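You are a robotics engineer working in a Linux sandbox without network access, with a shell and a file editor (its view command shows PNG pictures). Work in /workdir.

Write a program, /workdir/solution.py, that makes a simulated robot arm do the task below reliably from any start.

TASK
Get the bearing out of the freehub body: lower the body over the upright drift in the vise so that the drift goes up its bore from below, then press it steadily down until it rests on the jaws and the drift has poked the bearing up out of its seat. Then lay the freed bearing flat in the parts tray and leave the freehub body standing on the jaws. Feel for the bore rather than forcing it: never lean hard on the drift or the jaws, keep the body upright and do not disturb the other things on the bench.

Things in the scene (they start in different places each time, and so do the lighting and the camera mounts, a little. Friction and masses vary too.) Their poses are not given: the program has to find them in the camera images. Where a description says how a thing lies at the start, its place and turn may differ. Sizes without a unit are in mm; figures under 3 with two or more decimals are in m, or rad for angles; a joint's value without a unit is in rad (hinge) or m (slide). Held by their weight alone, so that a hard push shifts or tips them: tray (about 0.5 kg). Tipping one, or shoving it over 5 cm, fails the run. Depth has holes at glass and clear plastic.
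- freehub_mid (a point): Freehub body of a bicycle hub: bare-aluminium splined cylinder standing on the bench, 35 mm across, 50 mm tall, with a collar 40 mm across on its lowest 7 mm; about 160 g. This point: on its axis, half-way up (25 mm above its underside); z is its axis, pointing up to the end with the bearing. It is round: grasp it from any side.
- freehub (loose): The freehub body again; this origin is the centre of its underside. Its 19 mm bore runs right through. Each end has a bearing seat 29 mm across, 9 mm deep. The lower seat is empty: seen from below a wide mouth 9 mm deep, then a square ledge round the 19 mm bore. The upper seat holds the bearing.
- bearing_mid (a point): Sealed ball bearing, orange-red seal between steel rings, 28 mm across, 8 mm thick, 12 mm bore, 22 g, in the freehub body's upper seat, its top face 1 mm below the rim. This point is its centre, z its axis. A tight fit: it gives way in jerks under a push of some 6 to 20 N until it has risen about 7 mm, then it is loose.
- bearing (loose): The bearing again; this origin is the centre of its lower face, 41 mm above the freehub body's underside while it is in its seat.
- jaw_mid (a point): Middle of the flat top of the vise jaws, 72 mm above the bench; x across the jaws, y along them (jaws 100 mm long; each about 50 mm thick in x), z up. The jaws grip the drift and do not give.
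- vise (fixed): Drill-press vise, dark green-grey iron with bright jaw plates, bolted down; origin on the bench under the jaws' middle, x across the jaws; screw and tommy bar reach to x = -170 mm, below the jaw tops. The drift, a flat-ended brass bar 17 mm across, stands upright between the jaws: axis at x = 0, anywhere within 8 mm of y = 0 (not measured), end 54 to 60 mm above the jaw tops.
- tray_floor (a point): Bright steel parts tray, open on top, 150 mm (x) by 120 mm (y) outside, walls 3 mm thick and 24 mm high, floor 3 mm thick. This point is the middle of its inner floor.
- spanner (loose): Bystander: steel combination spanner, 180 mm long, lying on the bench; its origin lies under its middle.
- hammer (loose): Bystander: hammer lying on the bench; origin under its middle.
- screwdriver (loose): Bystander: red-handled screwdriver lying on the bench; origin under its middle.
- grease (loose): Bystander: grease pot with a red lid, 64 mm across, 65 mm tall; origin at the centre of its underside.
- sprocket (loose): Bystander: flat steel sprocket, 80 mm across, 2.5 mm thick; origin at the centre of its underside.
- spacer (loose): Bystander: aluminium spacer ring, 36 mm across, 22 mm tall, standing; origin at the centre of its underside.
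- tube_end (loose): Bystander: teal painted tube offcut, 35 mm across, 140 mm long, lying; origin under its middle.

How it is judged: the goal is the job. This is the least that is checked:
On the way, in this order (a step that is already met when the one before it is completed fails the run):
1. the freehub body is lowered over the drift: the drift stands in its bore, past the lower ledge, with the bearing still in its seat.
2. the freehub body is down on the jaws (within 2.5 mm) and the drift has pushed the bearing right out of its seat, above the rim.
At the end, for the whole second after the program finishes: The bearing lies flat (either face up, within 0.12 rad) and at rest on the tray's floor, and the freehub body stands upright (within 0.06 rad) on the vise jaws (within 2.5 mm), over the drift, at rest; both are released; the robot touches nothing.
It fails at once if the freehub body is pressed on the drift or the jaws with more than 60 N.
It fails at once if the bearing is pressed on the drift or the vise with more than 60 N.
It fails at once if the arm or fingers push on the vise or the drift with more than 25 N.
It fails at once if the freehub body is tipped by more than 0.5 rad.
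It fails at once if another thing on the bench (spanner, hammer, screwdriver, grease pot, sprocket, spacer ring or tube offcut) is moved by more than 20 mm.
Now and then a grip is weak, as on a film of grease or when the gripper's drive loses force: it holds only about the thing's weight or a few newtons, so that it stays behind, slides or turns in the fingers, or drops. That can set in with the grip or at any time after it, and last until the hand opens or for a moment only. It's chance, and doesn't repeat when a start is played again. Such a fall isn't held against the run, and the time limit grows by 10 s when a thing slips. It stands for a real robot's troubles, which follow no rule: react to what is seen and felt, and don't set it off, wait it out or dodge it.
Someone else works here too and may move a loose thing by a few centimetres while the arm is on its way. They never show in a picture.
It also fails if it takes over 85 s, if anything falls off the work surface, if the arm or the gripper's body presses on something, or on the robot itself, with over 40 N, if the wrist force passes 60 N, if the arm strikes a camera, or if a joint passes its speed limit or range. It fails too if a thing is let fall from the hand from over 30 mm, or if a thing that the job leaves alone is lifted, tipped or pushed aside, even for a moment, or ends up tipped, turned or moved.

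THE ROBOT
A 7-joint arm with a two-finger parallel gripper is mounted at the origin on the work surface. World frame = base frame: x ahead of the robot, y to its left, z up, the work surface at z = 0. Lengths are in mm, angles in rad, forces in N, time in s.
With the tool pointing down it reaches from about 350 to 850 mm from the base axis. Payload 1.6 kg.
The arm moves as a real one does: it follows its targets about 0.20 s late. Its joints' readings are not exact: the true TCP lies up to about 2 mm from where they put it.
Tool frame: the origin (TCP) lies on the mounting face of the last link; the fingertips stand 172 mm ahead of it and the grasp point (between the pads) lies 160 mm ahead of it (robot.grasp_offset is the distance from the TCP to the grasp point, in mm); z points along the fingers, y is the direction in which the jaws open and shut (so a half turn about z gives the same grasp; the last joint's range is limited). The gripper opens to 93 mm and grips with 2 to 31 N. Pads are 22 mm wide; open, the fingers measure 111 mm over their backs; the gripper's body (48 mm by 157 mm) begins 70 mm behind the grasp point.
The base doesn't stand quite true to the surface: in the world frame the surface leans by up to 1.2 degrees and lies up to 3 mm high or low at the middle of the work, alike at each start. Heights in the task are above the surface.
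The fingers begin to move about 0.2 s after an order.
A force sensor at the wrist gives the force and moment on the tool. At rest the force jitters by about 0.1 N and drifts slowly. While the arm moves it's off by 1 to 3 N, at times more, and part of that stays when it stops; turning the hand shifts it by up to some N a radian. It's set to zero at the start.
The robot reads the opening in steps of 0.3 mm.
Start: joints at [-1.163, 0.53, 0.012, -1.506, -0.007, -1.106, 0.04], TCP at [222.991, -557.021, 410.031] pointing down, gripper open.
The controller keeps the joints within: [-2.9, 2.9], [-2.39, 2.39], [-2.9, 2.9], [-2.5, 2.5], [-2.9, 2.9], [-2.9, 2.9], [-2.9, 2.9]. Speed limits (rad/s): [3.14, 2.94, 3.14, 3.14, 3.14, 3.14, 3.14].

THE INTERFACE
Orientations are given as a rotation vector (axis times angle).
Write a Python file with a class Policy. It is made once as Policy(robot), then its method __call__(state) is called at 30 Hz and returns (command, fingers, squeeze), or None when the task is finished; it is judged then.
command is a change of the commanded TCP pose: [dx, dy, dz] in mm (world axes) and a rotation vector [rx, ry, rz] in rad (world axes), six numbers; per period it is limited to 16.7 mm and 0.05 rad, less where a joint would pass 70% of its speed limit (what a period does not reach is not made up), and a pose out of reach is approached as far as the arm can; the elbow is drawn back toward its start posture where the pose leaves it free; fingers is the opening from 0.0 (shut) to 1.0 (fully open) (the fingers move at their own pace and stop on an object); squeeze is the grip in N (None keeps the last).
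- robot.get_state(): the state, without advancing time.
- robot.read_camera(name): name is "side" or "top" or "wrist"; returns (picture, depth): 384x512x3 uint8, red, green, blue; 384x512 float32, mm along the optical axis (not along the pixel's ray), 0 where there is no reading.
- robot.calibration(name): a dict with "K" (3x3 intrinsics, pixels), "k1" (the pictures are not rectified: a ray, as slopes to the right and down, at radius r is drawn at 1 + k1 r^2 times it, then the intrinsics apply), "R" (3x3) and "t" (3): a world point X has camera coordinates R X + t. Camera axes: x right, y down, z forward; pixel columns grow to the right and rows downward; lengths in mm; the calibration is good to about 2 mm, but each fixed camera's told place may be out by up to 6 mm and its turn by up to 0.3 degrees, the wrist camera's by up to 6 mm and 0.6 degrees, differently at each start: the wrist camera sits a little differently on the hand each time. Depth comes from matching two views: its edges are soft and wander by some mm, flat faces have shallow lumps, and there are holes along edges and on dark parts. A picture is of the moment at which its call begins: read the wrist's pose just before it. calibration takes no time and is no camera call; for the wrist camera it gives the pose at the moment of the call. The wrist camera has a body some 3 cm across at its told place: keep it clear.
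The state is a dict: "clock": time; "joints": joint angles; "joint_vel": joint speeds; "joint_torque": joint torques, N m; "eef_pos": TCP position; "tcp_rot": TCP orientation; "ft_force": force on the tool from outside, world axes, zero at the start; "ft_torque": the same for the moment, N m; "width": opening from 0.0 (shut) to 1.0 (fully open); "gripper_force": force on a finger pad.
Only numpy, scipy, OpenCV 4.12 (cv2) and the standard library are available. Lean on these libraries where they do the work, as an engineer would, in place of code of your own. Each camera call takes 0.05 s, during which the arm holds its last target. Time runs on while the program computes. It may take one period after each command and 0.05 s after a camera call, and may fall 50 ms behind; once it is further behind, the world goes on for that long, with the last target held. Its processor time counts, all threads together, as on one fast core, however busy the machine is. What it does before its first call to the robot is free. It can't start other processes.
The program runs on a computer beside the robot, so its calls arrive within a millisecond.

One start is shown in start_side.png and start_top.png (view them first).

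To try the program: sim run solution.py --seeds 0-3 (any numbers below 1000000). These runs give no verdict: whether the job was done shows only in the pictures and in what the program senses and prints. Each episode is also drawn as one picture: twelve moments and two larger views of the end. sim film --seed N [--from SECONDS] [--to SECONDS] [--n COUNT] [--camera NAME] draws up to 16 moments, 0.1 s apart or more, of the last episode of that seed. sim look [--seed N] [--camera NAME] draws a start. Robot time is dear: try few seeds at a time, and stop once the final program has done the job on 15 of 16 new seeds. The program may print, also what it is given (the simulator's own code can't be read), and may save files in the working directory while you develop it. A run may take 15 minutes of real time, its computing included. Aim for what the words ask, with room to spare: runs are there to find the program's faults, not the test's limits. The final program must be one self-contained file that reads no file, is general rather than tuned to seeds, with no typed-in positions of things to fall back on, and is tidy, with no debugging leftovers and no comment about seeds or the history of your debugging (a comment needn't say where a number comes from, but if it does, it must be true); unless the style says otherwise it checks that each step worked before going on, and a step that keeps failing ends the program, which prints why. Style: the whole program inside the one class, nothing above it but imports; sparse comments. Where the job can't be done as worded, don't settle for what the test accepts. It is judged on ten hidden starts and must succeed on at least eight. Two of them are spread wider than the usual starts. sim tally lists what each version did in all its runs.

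```bash
cd /workdir; ls -la; sim --help; nproc; python3 -c "import numpy,scipy,cv2;print(numpy.__version__,scipy.__version__)"
```

View /workdir/start_side.png

View /workdir/start_top.png

```text
total 604
drwxr-xr-x  3 agent agent   4096 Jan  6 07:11 .
drwxr-xr-x 23 root  root    4096 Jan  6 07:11 ..
drwxr-xr-x  2 agent agent   4096 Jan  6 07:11 pics
-rw-r--r--  1 agent agent 328328 Jan  1  1970 start_side.png
-rw-r--r--  1 agent agent 273704 Jan  1  1970 start_top.png
usage: sim [-h] {run,look,film,tally} ...

positional arguments:
  {run,look,film,tally}

options:
  -h, --help            show this help message and exit
4
2.3.5 1.16.1
```

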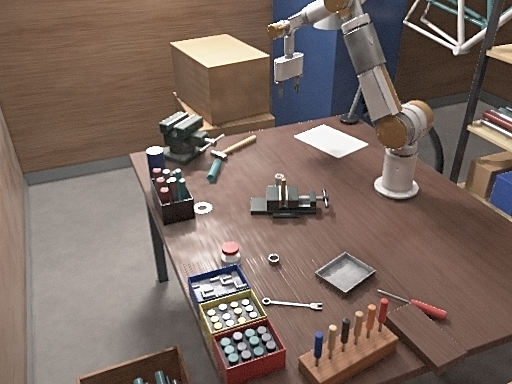

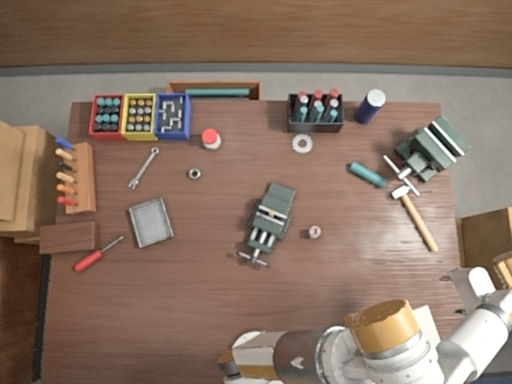

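```bash
cd /workdir; sim run --help; sim look --help; sim film --help; sim tally --help; ls pics; python3 -c "import matplotlib; print(matplotlib.__version__)"; python3 -c "import PIL; print(PIL.__version__)"
```

```text
usage: sim run [-h] [--seeds SEEDS] [--film] program

positional arguments:
  program

options:
  -h, --help     show this help message and exit
  --seeds SEEDS
  --film
usage: sim look [-h] [--seed SEED] [--camera CAMERA]

options:
  -h, --help       show this help message and exit
  --seed SEED
  --camera CAMERA
usage: sim film [-h] [--seed SEED] [--from START] [--to STOP] [--n N]
                [--camera CAMERA]

options:
  -h, --help       show this help message and exit
  --seed SEED
  --from START
  --to STOP
  --n N
  --camera CAMERA
usage: sim tally [-h] [program]

positional arguments:
  program

options:
  -h, --help  show this help message and exit
12.3.0
Traceback (most recent call last):
  File "<string>", line 1, in <module>
    import matplotlib; print(matplotlib.__version__)
    ^^^^^^^^^^^^^^^^^
ModuleNotFoundError: No module named 'matplotlib'
```

```bash
cd /workdir; mkdir -p data; cat > probe.py <<'E'
import numpy as np, pickle, time, os
class Policy:
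    def __init__(s, robot):
        s.r=robot
    def __call__(s, st):
        d={'st':st}
        for c in ('side','top','wrist'):
            d[c]=(s.r.calibration(c),)+tuple(s.r.read_camera(c))
        n=len([f for f in os.listdir('data') if f.startswith('p')])
        pickle.dump(d,open(f'data/p{n}.pkl','wb'))
        if n==0:
            print(st, s.r.grasp_offset, [a for a in dir(s.r) if not a.startswith('_')])
            for c in ('side','top','wrist'): print(c,d[c][0])
        return None
E
sim run probe.py --seeds 0-5; ls data pics
```

```text
seed 0: ran (1.45 s)
  peaks (forces smoothed over 0.04 s; joint_speed as a share of its limit): {'wrist_N': 0.01, 'joint_speed': 0.0}
seed 1: ran (1.45 s)
  peaks (forces smoothed over 0.04 s; joint_speed as a share of its limit): {'wrist_N': 0.01, 'joint_speed': 0.0}
seed 2: ran (1.45 s)
  peaks (forces smoothed over 0.04 s; joint_speed as a share of its limit): {'wrist_N': 0.01, 'joint_speed': 0.0}
seed 3: ran (1.45 s)
  peaks (forces smoothed over 0.04 s; joint_speed as a share of its limit): {'wrist_N': 0.01, 'joint_speed': 0.0}
  printed:
    {'clock': 0.0, 'joints': array([-1.1628034 ,  0.52992499,  0.01185551, -1.50616568, -0.00655449,
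           -1.10612441,  0.04041429]), 'joint_vel': array([ 6.66629179e-05,  2.81617804e-04, -1.52744548e-04, -2.33836660e-04,
            6.31584339e-06, -4.81922635e-04, -2.47155177e-05]), 'joint_torque': array([ 5.42966657e-01, -3.13884549e+01, -1.08605926e+00,  8.60520664e+00,
           -3.87044903e-01,  1.28253315e-02,  4.92888523e-03]), 'eef_pos': array([ 222.96038525, -556.85097824,  409.81267454]), 'tcp_rot': array([-2.60131452e+00,  1.76071554e+00,  6.66686444e-04]), 'ft_force': array([0., 0., 0.]), 'ft_torque': array([-0.00267239, -0.0037151 , -0.00568103]), 'gripper_force': 0.0, 'width': 1.0011156404205106} 160.0 ['Unreachable', 'calibration', 'get_state', 'grasp_offset', 'read_camera']
    side {'K': array([[489.52532583,   0.        , 256.4202571 ],
           [  0.        , 489.52532583, 200.12459251],
           [  0.        ,   0.        ,   1.        ]]), 'k1': 0.0667251179212533, 'R': array([[-0.9237254 ,  0.38246325,  0.02128981],
           [ 0.19403473,  0.51510605, -0.83487501],
           [-0.33027552, -0.76706428, -0.5500277 ]]), 't': array([ 524.88065772,  -61.1182426 , 2018.74643174])}
    top {'K': array([[329.34819679,   0.        , 259.80716434],
           [  0.        , 329.34819679, 191.09429679],
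           [  0.        ,   0.        ,   1.        ]]), 'k1': -0.06609816655448944, 'R': array([[ 1.47130263e-02, -9.99886331e-01,  3.29409903e-03],
           [-9.86829858e-01, -1.50515117e-02, -1.61059875e-01],
           [ 1.61091149e-01, -8.81037093e-04, -9.86939140e-01]]), 't': array([ -31.71547066,  564.67845361, 1141.87559484])}
    wrist {'K': array([[385.43922898,   0.        , 254.02786908],
           [  0.        , 385.43922898, 194.51793516],
           [  0.        ,   0.        ,   1.        ]]), 'k1': -0.028825560320610275, 'R': array([[-0.92845242, -0.3714492 ,  0.00126277],
           [-0.3582515 ,  0.89635211,  0.26116807],
           [-0.09814256,  0.24202974, -0.96529252]]), 't': array([ -9.95222921, 545.21770955, 551.60778689])}
seed 4: ran (1.45 s)
  peaks (forces smoothed over 0.04 s; joint_speed as a share of its limit): {'wrist_N': 0.01, 'joint_speed': 0.0}
seed 5: ran (1.45 s)
  peaks (forces smoothed over 0.04 s; joint_speed as a share of its limit): {'wrist_N': 0.01, 'joint_speed': 0.0}
6 run
data:
p0.pkl
p1.pkl
p2.pkl
p3.pkl
p4.pkl
p5.pkl

pics:
```

```bash
cd /workdir; cat > v.py <<'E'
import numpy as np,pickle,cv2,glob
from scipy.spatial.transform import Rotation as Ro
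def cloud(cal,dep):
    K=cal['K'];v,u=np.mgrid[:384,:512]
    x=(u-K[0,2])/K[0,0];y=(v-K[1,2])/K[1,1];a,b=x,y
    for _ in range(6):
        f=1+cal['k1']*(a*a+b*b);a=x/f;b=y/f
    P=np.dstack([a*dep,b*dep,dep]);return (P-cal['t'])@cal['R']
def hm(z,dep,lo=-10,hi=140):
    c=cv2.applyColorMap(np.clip((z-lo)/(hi-lo)*255,0,255).astype(np.uint8),cv2.COLORMAP_TURBO);c[dep==0]=0;return c
if __name__=='__main__':
    rows=[]
    for i in range(6):
        d=pickle.load(open(f'data/p{i}.pkl','rb'))
        cal,im,dep=d['top'];P=cloud(cal,dep)
        rows.append(np.hstack([im[...,::-1],hm(P[...,2],dep)]))
        c=d['wrist'][0];R=Ro.from_rotvec(d['st']['tcp_rot']).as_matrix()
        print(R.T@(-c['R'].T@c['t']-d['st']['eef_pos']),(R.T@c['R'].T).round(3).tolist(), -cal['R'].T@cal['t'],-d['side'][0]['R'].T@d['side'][0]['t'])
    cv2.imwrite('a.png',np.hstack([np.vstack(rows[:3]),np.vstack(rows[3:])]))
    cal,im,dep=d['wrist'];c2,im2,dep2=d['side']
    cv2.imwrite('b.png',np.vstack([np.hstack([im[...,::-1],hm(cloud(cal,dep)[...,2],dep,-10,300)]),np.hstack([im2[...,::-1],hm(cloud(c2,dep2)[...,2],dep2)])]))
E
python3 v.py
```

View /workdir/a.png

View /workdir/b.png

```text
[70.53873486  9.64074324 19.68816976] [[-0.0, -0.965, -0.261], [1.0, -0.001, 0.001], [-0.001, -0.261, 0.965]] [ 373.76213711  -22.2065665  1218.01323245] [1163.44717623 1379.24310246 1048.16574669]
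[70.54323689  9.63861841 19.67756833] [[-0.0, -0.965, -0.261], [1.0, -0.001, 0.001], [-0.001, -0.261, 0.965]] [ 346.45067166    9.72167276 1184.09211684] [1162.56143787 1366.1926323  1051.30210187]
[70.52514338  9.66760054 19.68280488] [[-0.0, -0.965, -0.261], [1.0, -0.001, 0.001], [-0.001, -0.261, 0.965]] [ 344.29322053  -18.92712822 1185.58241649] [1147.7023016  1377.16193885 1059.60318141]
[70.54551792  9.63351302 19.70272711] [[-0.0, -0.965, -0.261], [1.0, -0.001, 0.001], [-0.001, -0.261, 0.965]] [ 347.40482594  -10.82312566 1202.33935779] [1146.15762568 1368.78890562 1055.74467744]
[70.55313794  9.65044312 19.68102845] [[-0.0, -0.965, -0.261], [1.0, -0.001, 0.001], [-0.001, -0.261, 0.965]] [ 350.83380257  -10.99831908 1215.64116055] [1152.8246089  1365.88004684 1069.76260327]
[70.53364531  9.65102361 19.69142855] [[-0.0, -0.965, -0.261], [1.0, -0.001, 0.001], [-0.001, -0.261, 0.965]] [ 363.55001492  -19.28248957 1207.79565555] [1139.06870272 1377.66216989 1049.72935644]
```

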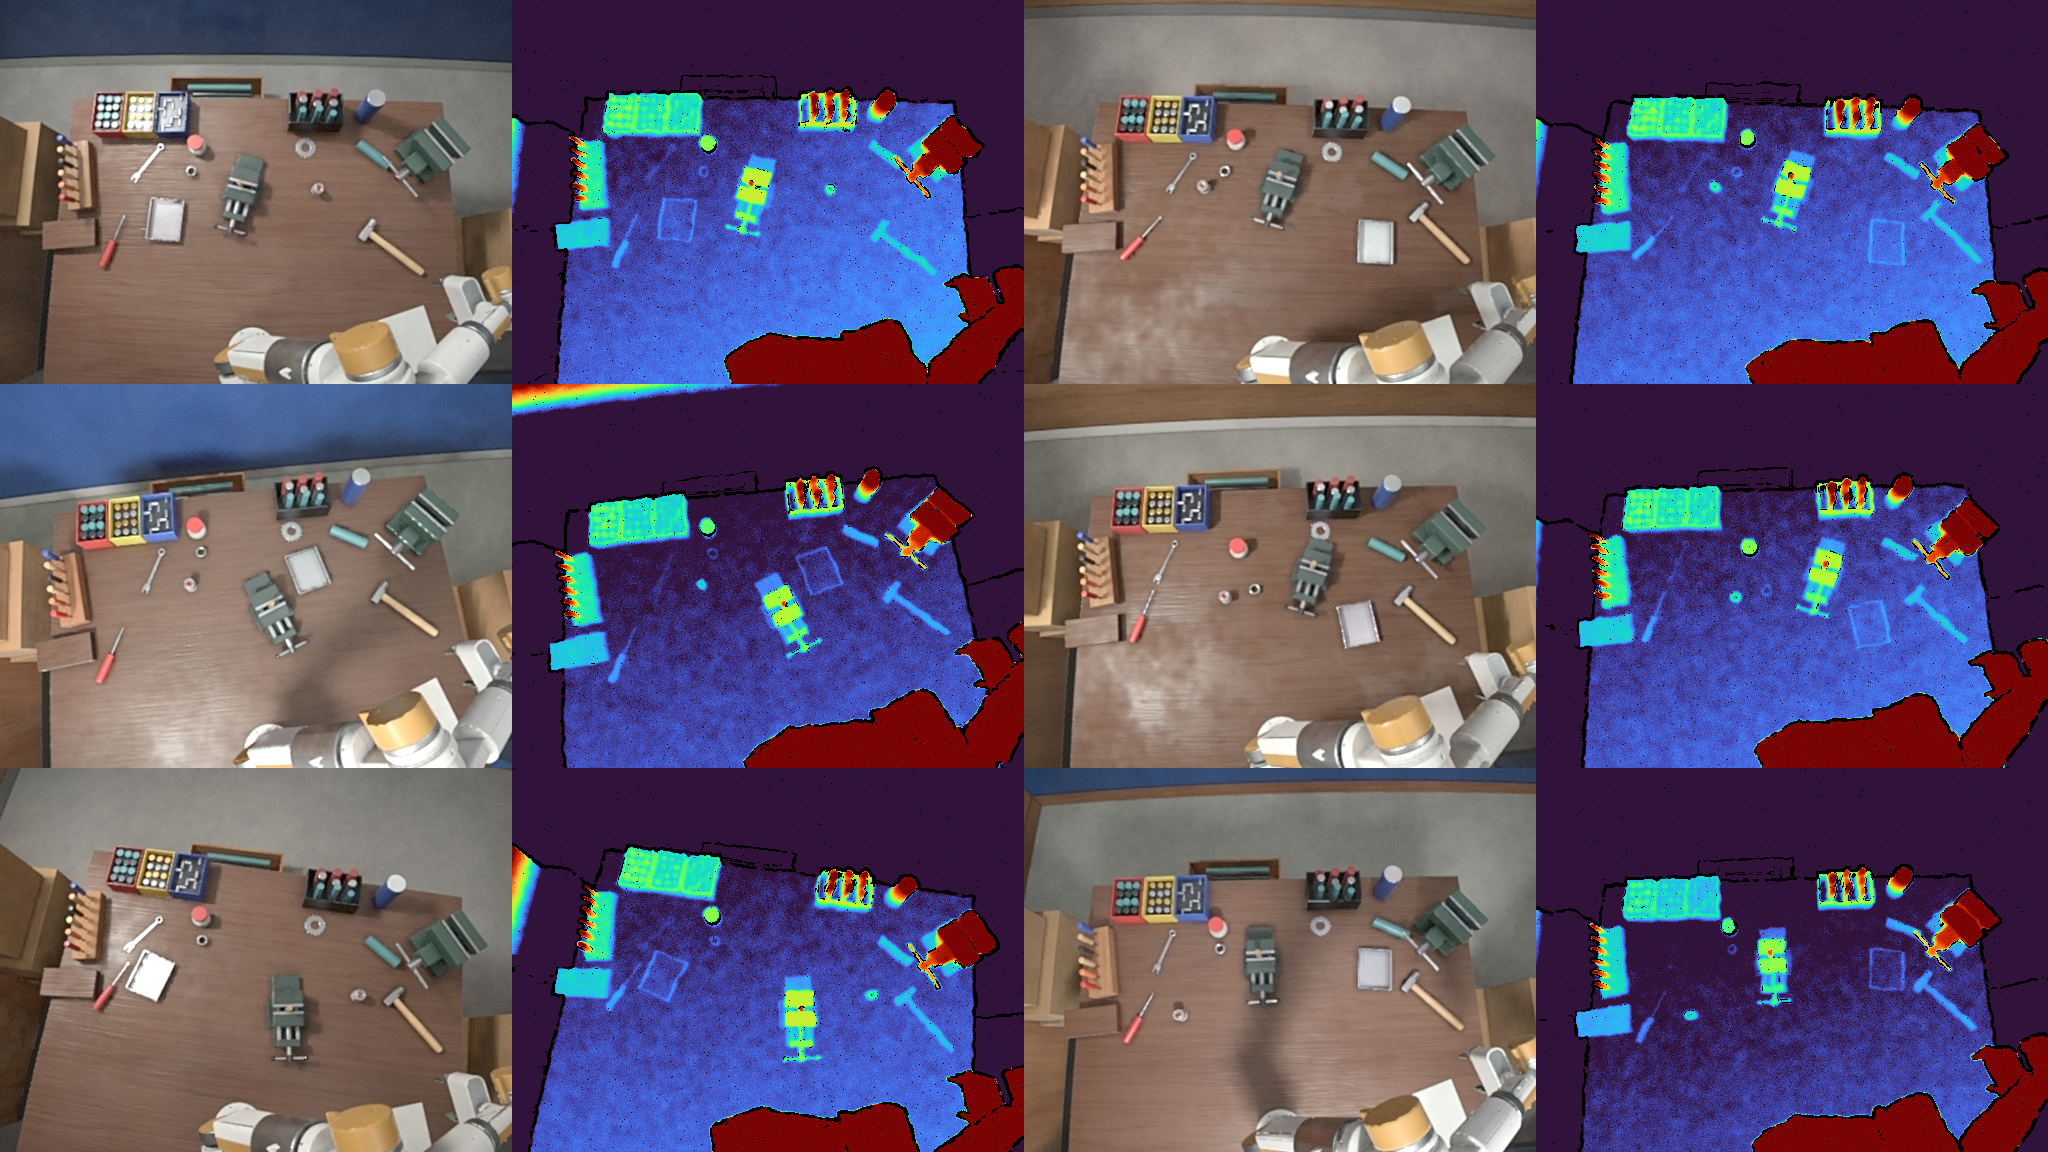

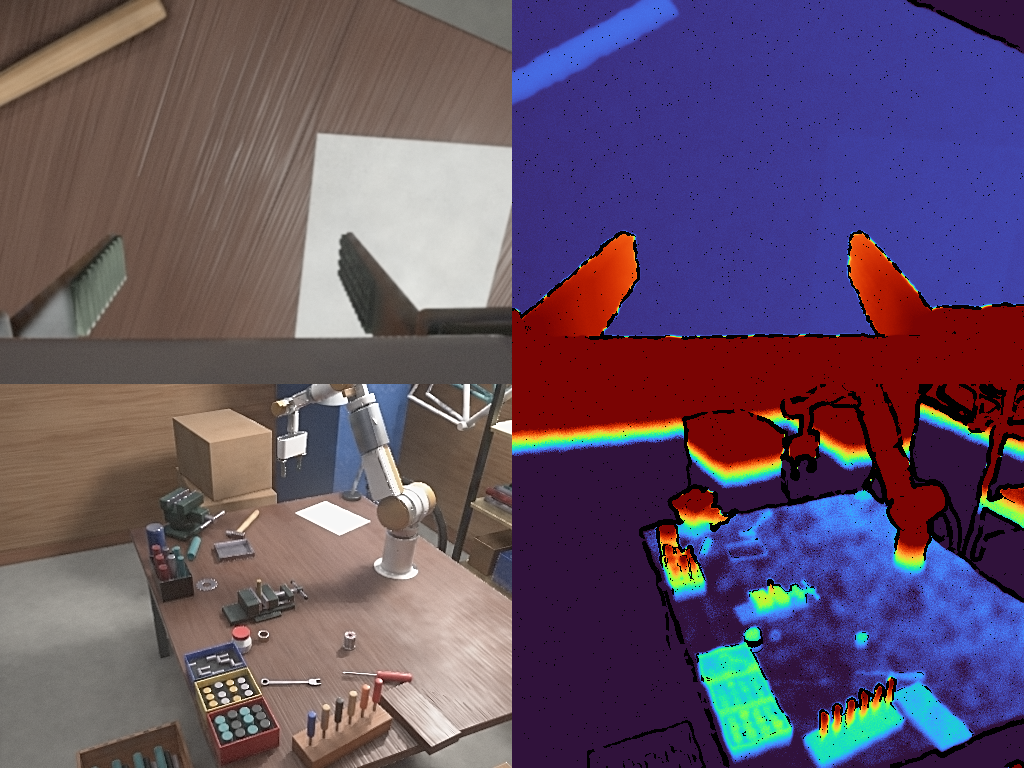

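```bash
cd /workdir; cat > f.py <<'E'
from v import *
ims=[];pl=[]
for i in range(6):
    d=pickle.load(open(f'data/p{i}.pkl','rb'))
    cal,im,dep=d['wrist'];P=cloud(cal,dep);R=Ro.from_rotvec(d['st']['tcp_rot']).as_matrix()
    T=(P-d['st']['eef_pos'])@R
    m=(dep>0)&(T[...,2]<200)
    print(cal['K'][0],cal['K'][1,2],cal['k1'],d['top'][0]['K'][0])
    ims.append(cv2.resize(im[200:,:,::-1],None,fx=1.5,fy=1.5))
    Q=T[m];c=np.zeros((500,1100,3),np.uint8)
    for k in range(-80,81,10):
        cv2.line(c,(400+k*5,0),(400+k*5,500),(50,50,50))
    for k in range(-20,31,10):cv2.line(c,(930+k*5,0),(930+k*5,500),(50,50,50))
    for k in range(90,190,10):cv2.line(c,(0,(k-85)*5),(1100,(k-85)*5),(50,50,50))
    for q in Q:
        if q[2]>85:
            r=int((q[2]-85)*5)
            if r<500:
                c[r,np.clip(int(400+q[1]*5),0,1099)]=(0,255,255);c[r,np.clip(int(930+q[0]*5),0,1099)]=(0,255,0) if q[1]>0 else (255,0,255)
    pl.append(c)
    # bench plane
    for nm in('top','wrist'):
        cal,im,dep=d[nm];P=cloud(cal,dep);Q=P[(dep>0)&(abs(P[...,2])<25)]
        A=np.c_[Q[:,:2]-[550,0],np.ones(len(Q))];k=np.ones(len(Q),bool)
        for t in(10,6,4,4):
            w=np.linalg.lstsq(A[k],Q[k,2],rcond=None)[0];e=Q[:,2]-A@w;k=abs(e)<t
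        print('   ',nm,w.round(4),e[k].std())
cv2.imwrite('a.png',np.hstack([np.vstack(ims[:3]),np.vstack(ims[3:])]))
cv2.imwrite('b.png',np.hstack([np.vstack(pl[:3]),np.vstack(pl[3:])]))
E
python3 f.py
```

View /workdir/a.png

View /workdir/b.png

```text
[385.43922898   0.         254.02786908] 194.5179351555613 -0.028825560320610275 [329.34819679   0.         259.80716434]
    top [-0.0188 -0.0118  2.7687] 2.0102458963175214
    wrist [-1.6100e-02 -2.1000e-03  4.7611e+00] 0.8995007249899842
[385.43922898   0.         254.02786908] 194.5179351555613 -0.028825560320610275 [329.34819679   0.         259.80716434]
    top [-1.7400e-02 -2.9000e-03 -5.4703e+00] 1.9926318637865439
    wrist [-1.8100e-02 -3.3000e-03  4.4004e+00] 0.887289062133517
[385.43922898   0.         254.02786908] 194.5179351555613 -0.028825560320610275 [329.34819679   0.         259.80716434]
    top [-0.0171 -0.0061 -1.2192] 1.9936100845015168
    wrist [-0.0236 -0.0085 -3.3427] 0.8894866588292419
[385.43922898   0.         254.02786908] 194.5179351555613 -0.028825560320610275 [329.34819679   0.         259.80716434]
    top [-0.0198 -0.008   1.1899] 2.005254020347795
    wrist [-1.1800e-02 -6.0000e-04  7.7683e+00] 0.9856370135279084
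[385.43922898   0.         254.02786908] 194.5179351555613 -0.028825560320610275 [329.34819679   0.         259.80716434]
    top [-0.0178 -0.0077 -0.9095] 2.015053984858765
    wrist [-0.0201 -0.0065 -2.5095] 0.9059329719263199
[385.43922898   0.         254.02786908] 194.5179351555613 -0.028825560320610275 [329.34819679   0.         259.80716434]
    top [-1.8600e-02 -6.4000e-03 -9.2277e+00] 2.011970727305678
    wrist [-0.0186 -0.0027 -1.1042] 0.8888676077783434
```

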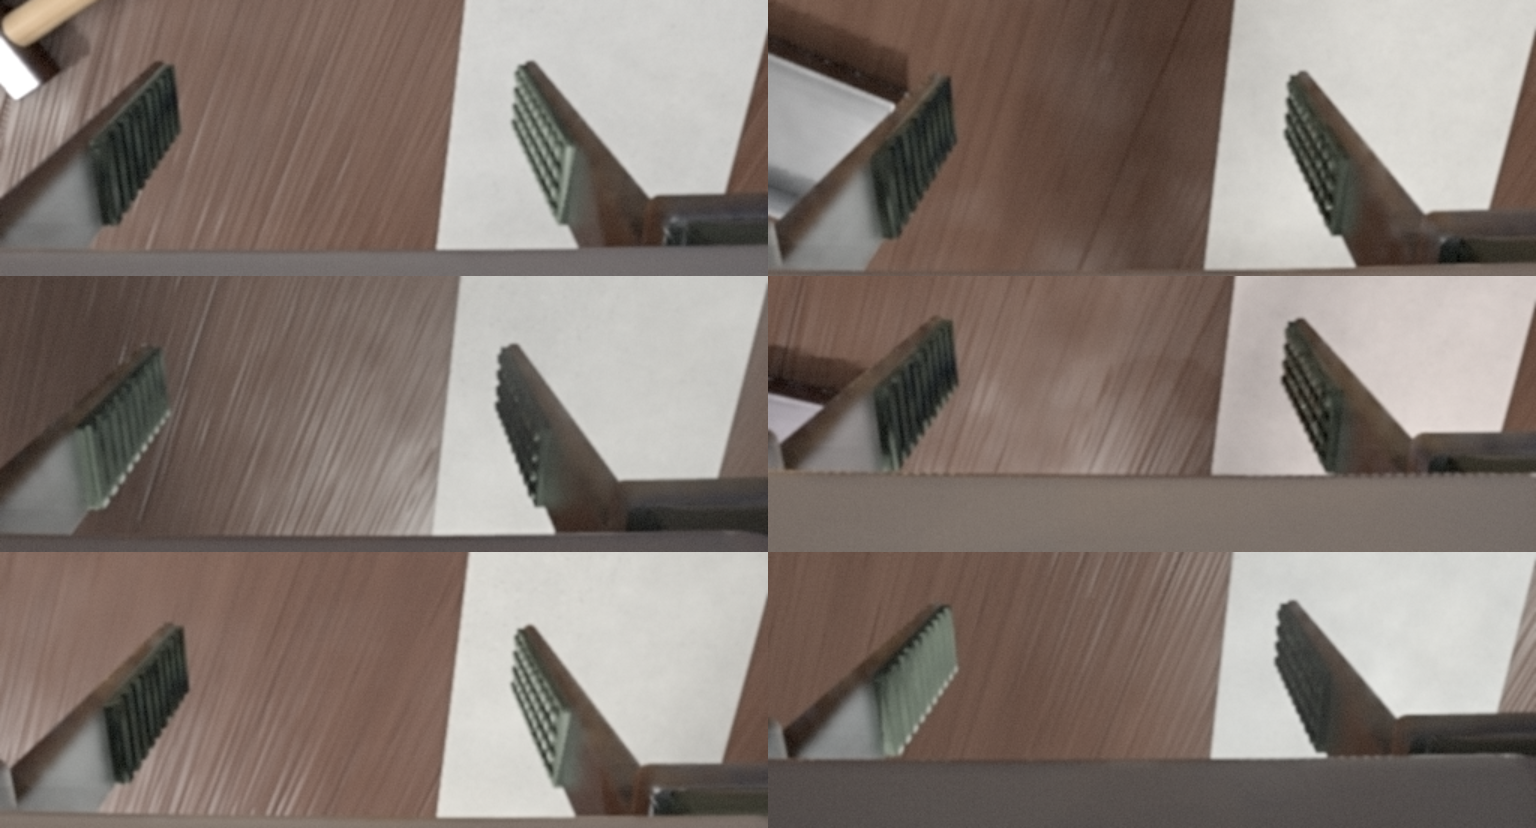

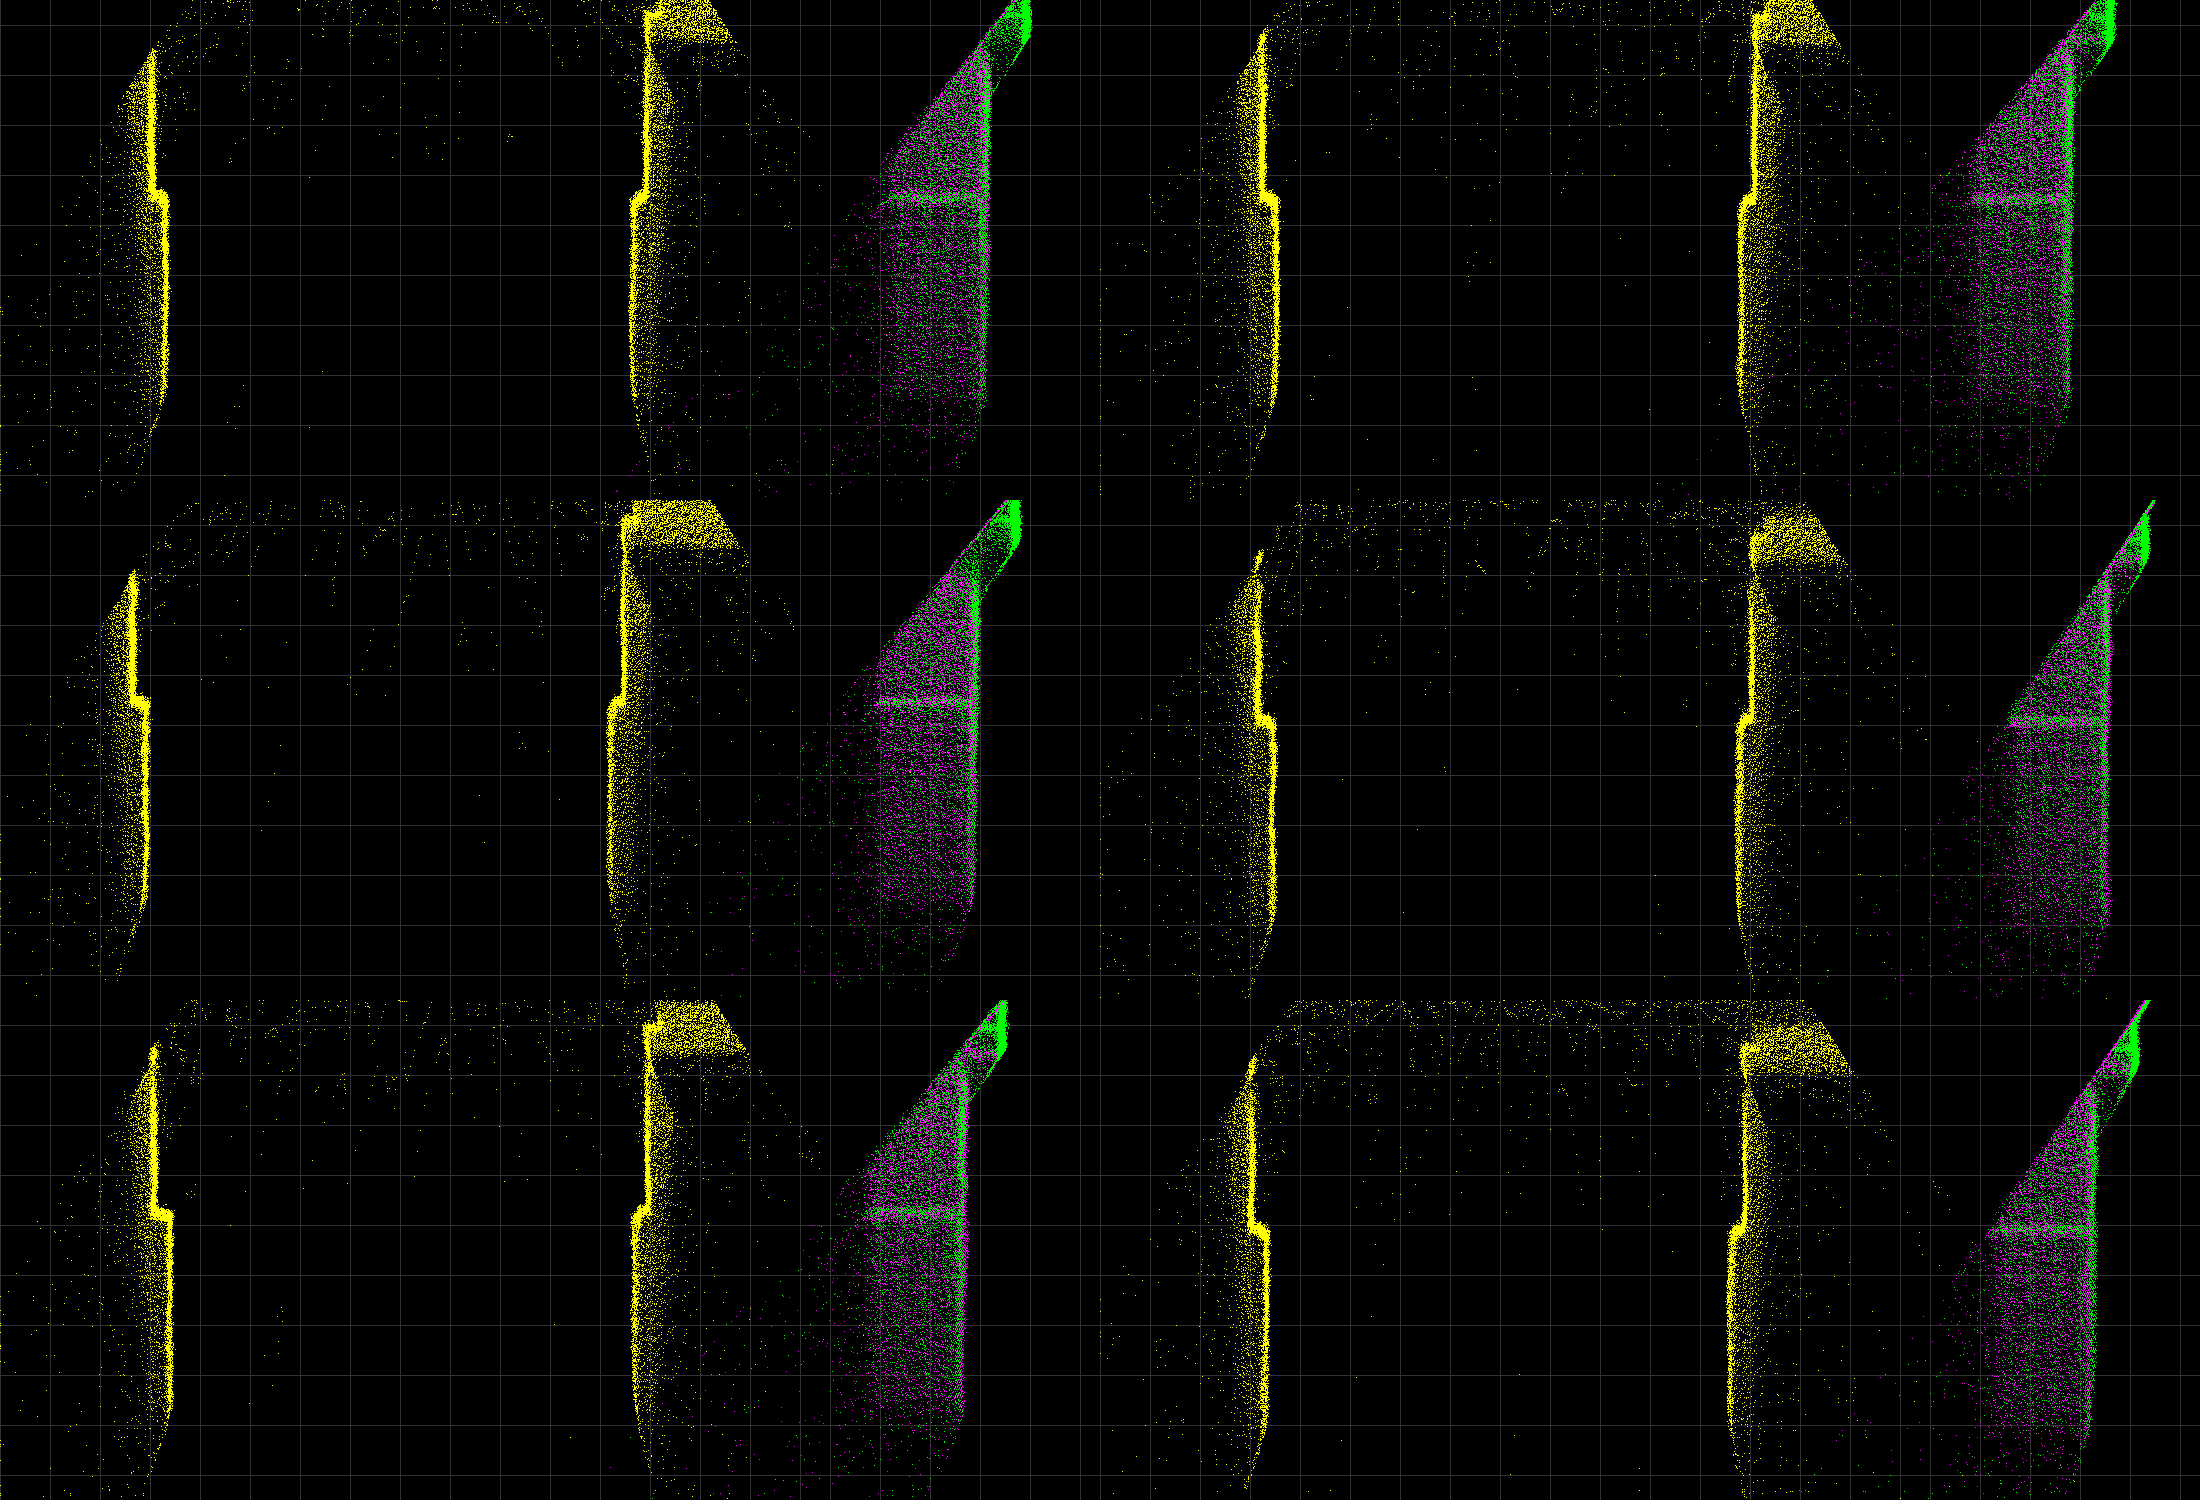

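```bash
cd /workdir; sim run probe.py --seeds 6-15 >/dev/null; cat > g.py <<'E'
from v import *
import time
from scipy import ndimage as ni
out=[]
for i in range(16):
    d=pickle.load(open(f'data/p{i}.pkl','rb'))
    cal,im,dep=d['wrist'];P=cloud(cal,dep);R=Ro.from_rotvec(d['st']['tcp_rot']).as_matrix()
    T=((P-d['st']['eef_pos'])@R)[dep>0]
    T=T[(T[:,2]>100)&(T[:,2]<175)&(abs(T[:,1])<70)&(abs(T[:,0])<25)]
    def mode(a,w=.5):
        h,e=np.histogram(a,np.arange(a.min()-1,a.max()+1,.1));m=e[ni.gaussian_filter1d(h*1.,w*10/2).argmax()]+.05
        for _ in range(3):m=a[abs(a-m)<w*1.5].mean()
        return m
    pad=T[(T[:,2]>138)&(T[:,2]<158)];sh=T[(T[:,2]>103)&(T[:,2]<118)]
    ya,yb=mode(pad[pad[:,1]>0,1]),mode(pad[pad[:,1]<0,1]);sa,sb=mode(sh[sh[:,1]>0,1]),mode(sh[sh[:,1]<0,1])
    yc=(ya+yb)/2;a=abs(T[:,1]-yc)
    fr=T[(a>(sa-sb)/2+1.5)&(a<(sa-sb)/2+4)&(T[:,2]<150)&(T[:,2]>115)]
    x=[mode(fr[fr[:,1]*s>0,0]) for s in(1,-1)]
    mid=((ya-yb)/2+(sa-sb)/2)/2
    st=T[(abs(a-mid)<.7)&(T[:,0]<x[0]-3)&(abs(T[:,2]-127)<10)]
    print(i,np.round([ya-yb,sa-sb,yc,(sa+sb)/2,*x,mode(st[st[:,1]>0,2]),mode(st[st[:,1]<0,2]),len(st)],2))
    cal,im,dep=d['top'];P=cloud(cal,dep);ok=dep>0;Q=P[ok&(abs(P[...,2])<25)]
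    A=np.c_[Q[:,:2],np.ones(len(Q))];k=np.ones(len(Q),bool)
    for t in(10,6,4,4):
        w=np.linalg.lstsq(A[k],Q[k,2],rcond=None)[0];e=Q[:,2]-A@w;k=abs(e)<t
    h=P[...,2]-P[...,:2]@w[:2]-w[2]
    c=3;r=((950-P[...,0])/c).round().astype(int);q=((750-P[...,1])/c).round().astype(int)
    m=ok&(r>=0)&(r<260)&(q>=0)&(q<500)
    o=np.argsort(h[m]);H=np.full((260,500),np.nan);H[r[m][o],q[m][o]]=h[m][o]
    ix=ni.distance_transform_edt(np.isnan(H),return_distances=False,return_indices=True);H=H[tuple(ix)]
    out.append(hm(H,np.ones_like(H),-10,130))
cv2.imwrite('a.png',np.vstack([np.hstack(out[i:i+4]) for i in range(0,16,4)]))
E
python3 g.py
```

View /workdir/a.png

```text
0 [ 9.3420e+01  9.9040e+01 -2.1000e-01 -1.8000e-01  1.1200e+01  1.1250e+01
  1.2473e+02  1.2418e+02  5.7200e+02]
1 [ 92.98  98.28  -4.37  -4.36   9.17   8.81 125.44 125.27 618.  ]
2 [9.3080e+01 9.8750e+01 4.5000e-01 1.1000e-01 6.3500e+00 6.8400e+00
 1.2728e+02 1.2795e+02 5.4000e+02]
3 [ 93.08  98.46   1.78   1.7    8.08   7.67 125.21 124.37 632.  ]
4 [ 93.33  98.82   1.15   0.99  15.17  15.5  128.86 129.17 572.  ]
5 [ 9.2880e+01  9.8690e+01 -3.4000e-01 -3.1000e-01  1.2820e+01  1.2040e+01
  1.3090e+02  1.3088e+02  5.4500e+02]
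6 [ 93.32  99.02  -2.53  -2.81   9.12   9.76 125.43 126.06 533.  ]
7 [ 93.44  98.41   1.47   1.36  11.2   10.74 122.22 121.94 620.  ]
8 [ 93.24  98.47   2.     1.83  10.89  11.06 124.96 125.32 575.  ]
9 [ 93.5   99.28  -2.17  -2.45  11.05  10.38 125.6  125.87 601.  ]
10 [ 93.2   98.48  -0.83  -0.75  12.93  13.2  123.11 122.4  660.  ]
11 [ 92.93  98.26   1.2    0.8    6.73   6.71 127.89 128.9  547.  ]
12 [ 93.23  99.25  -4.16  -4.08   7.56   7.38 130.29 129.93 549.  ]
13 [ 92.79  98.1    2.68   2.28  11.05  11.21 123.18 124.16 680.  ]
14 [ 93.49  98.82   1.02   1.03   8.3    8.27 126.07 125.8  616.  ]
15 [ 93.69  99.1   -5.8   -5.79  11.75  12.07 123.51 123.12 647.  ]
```

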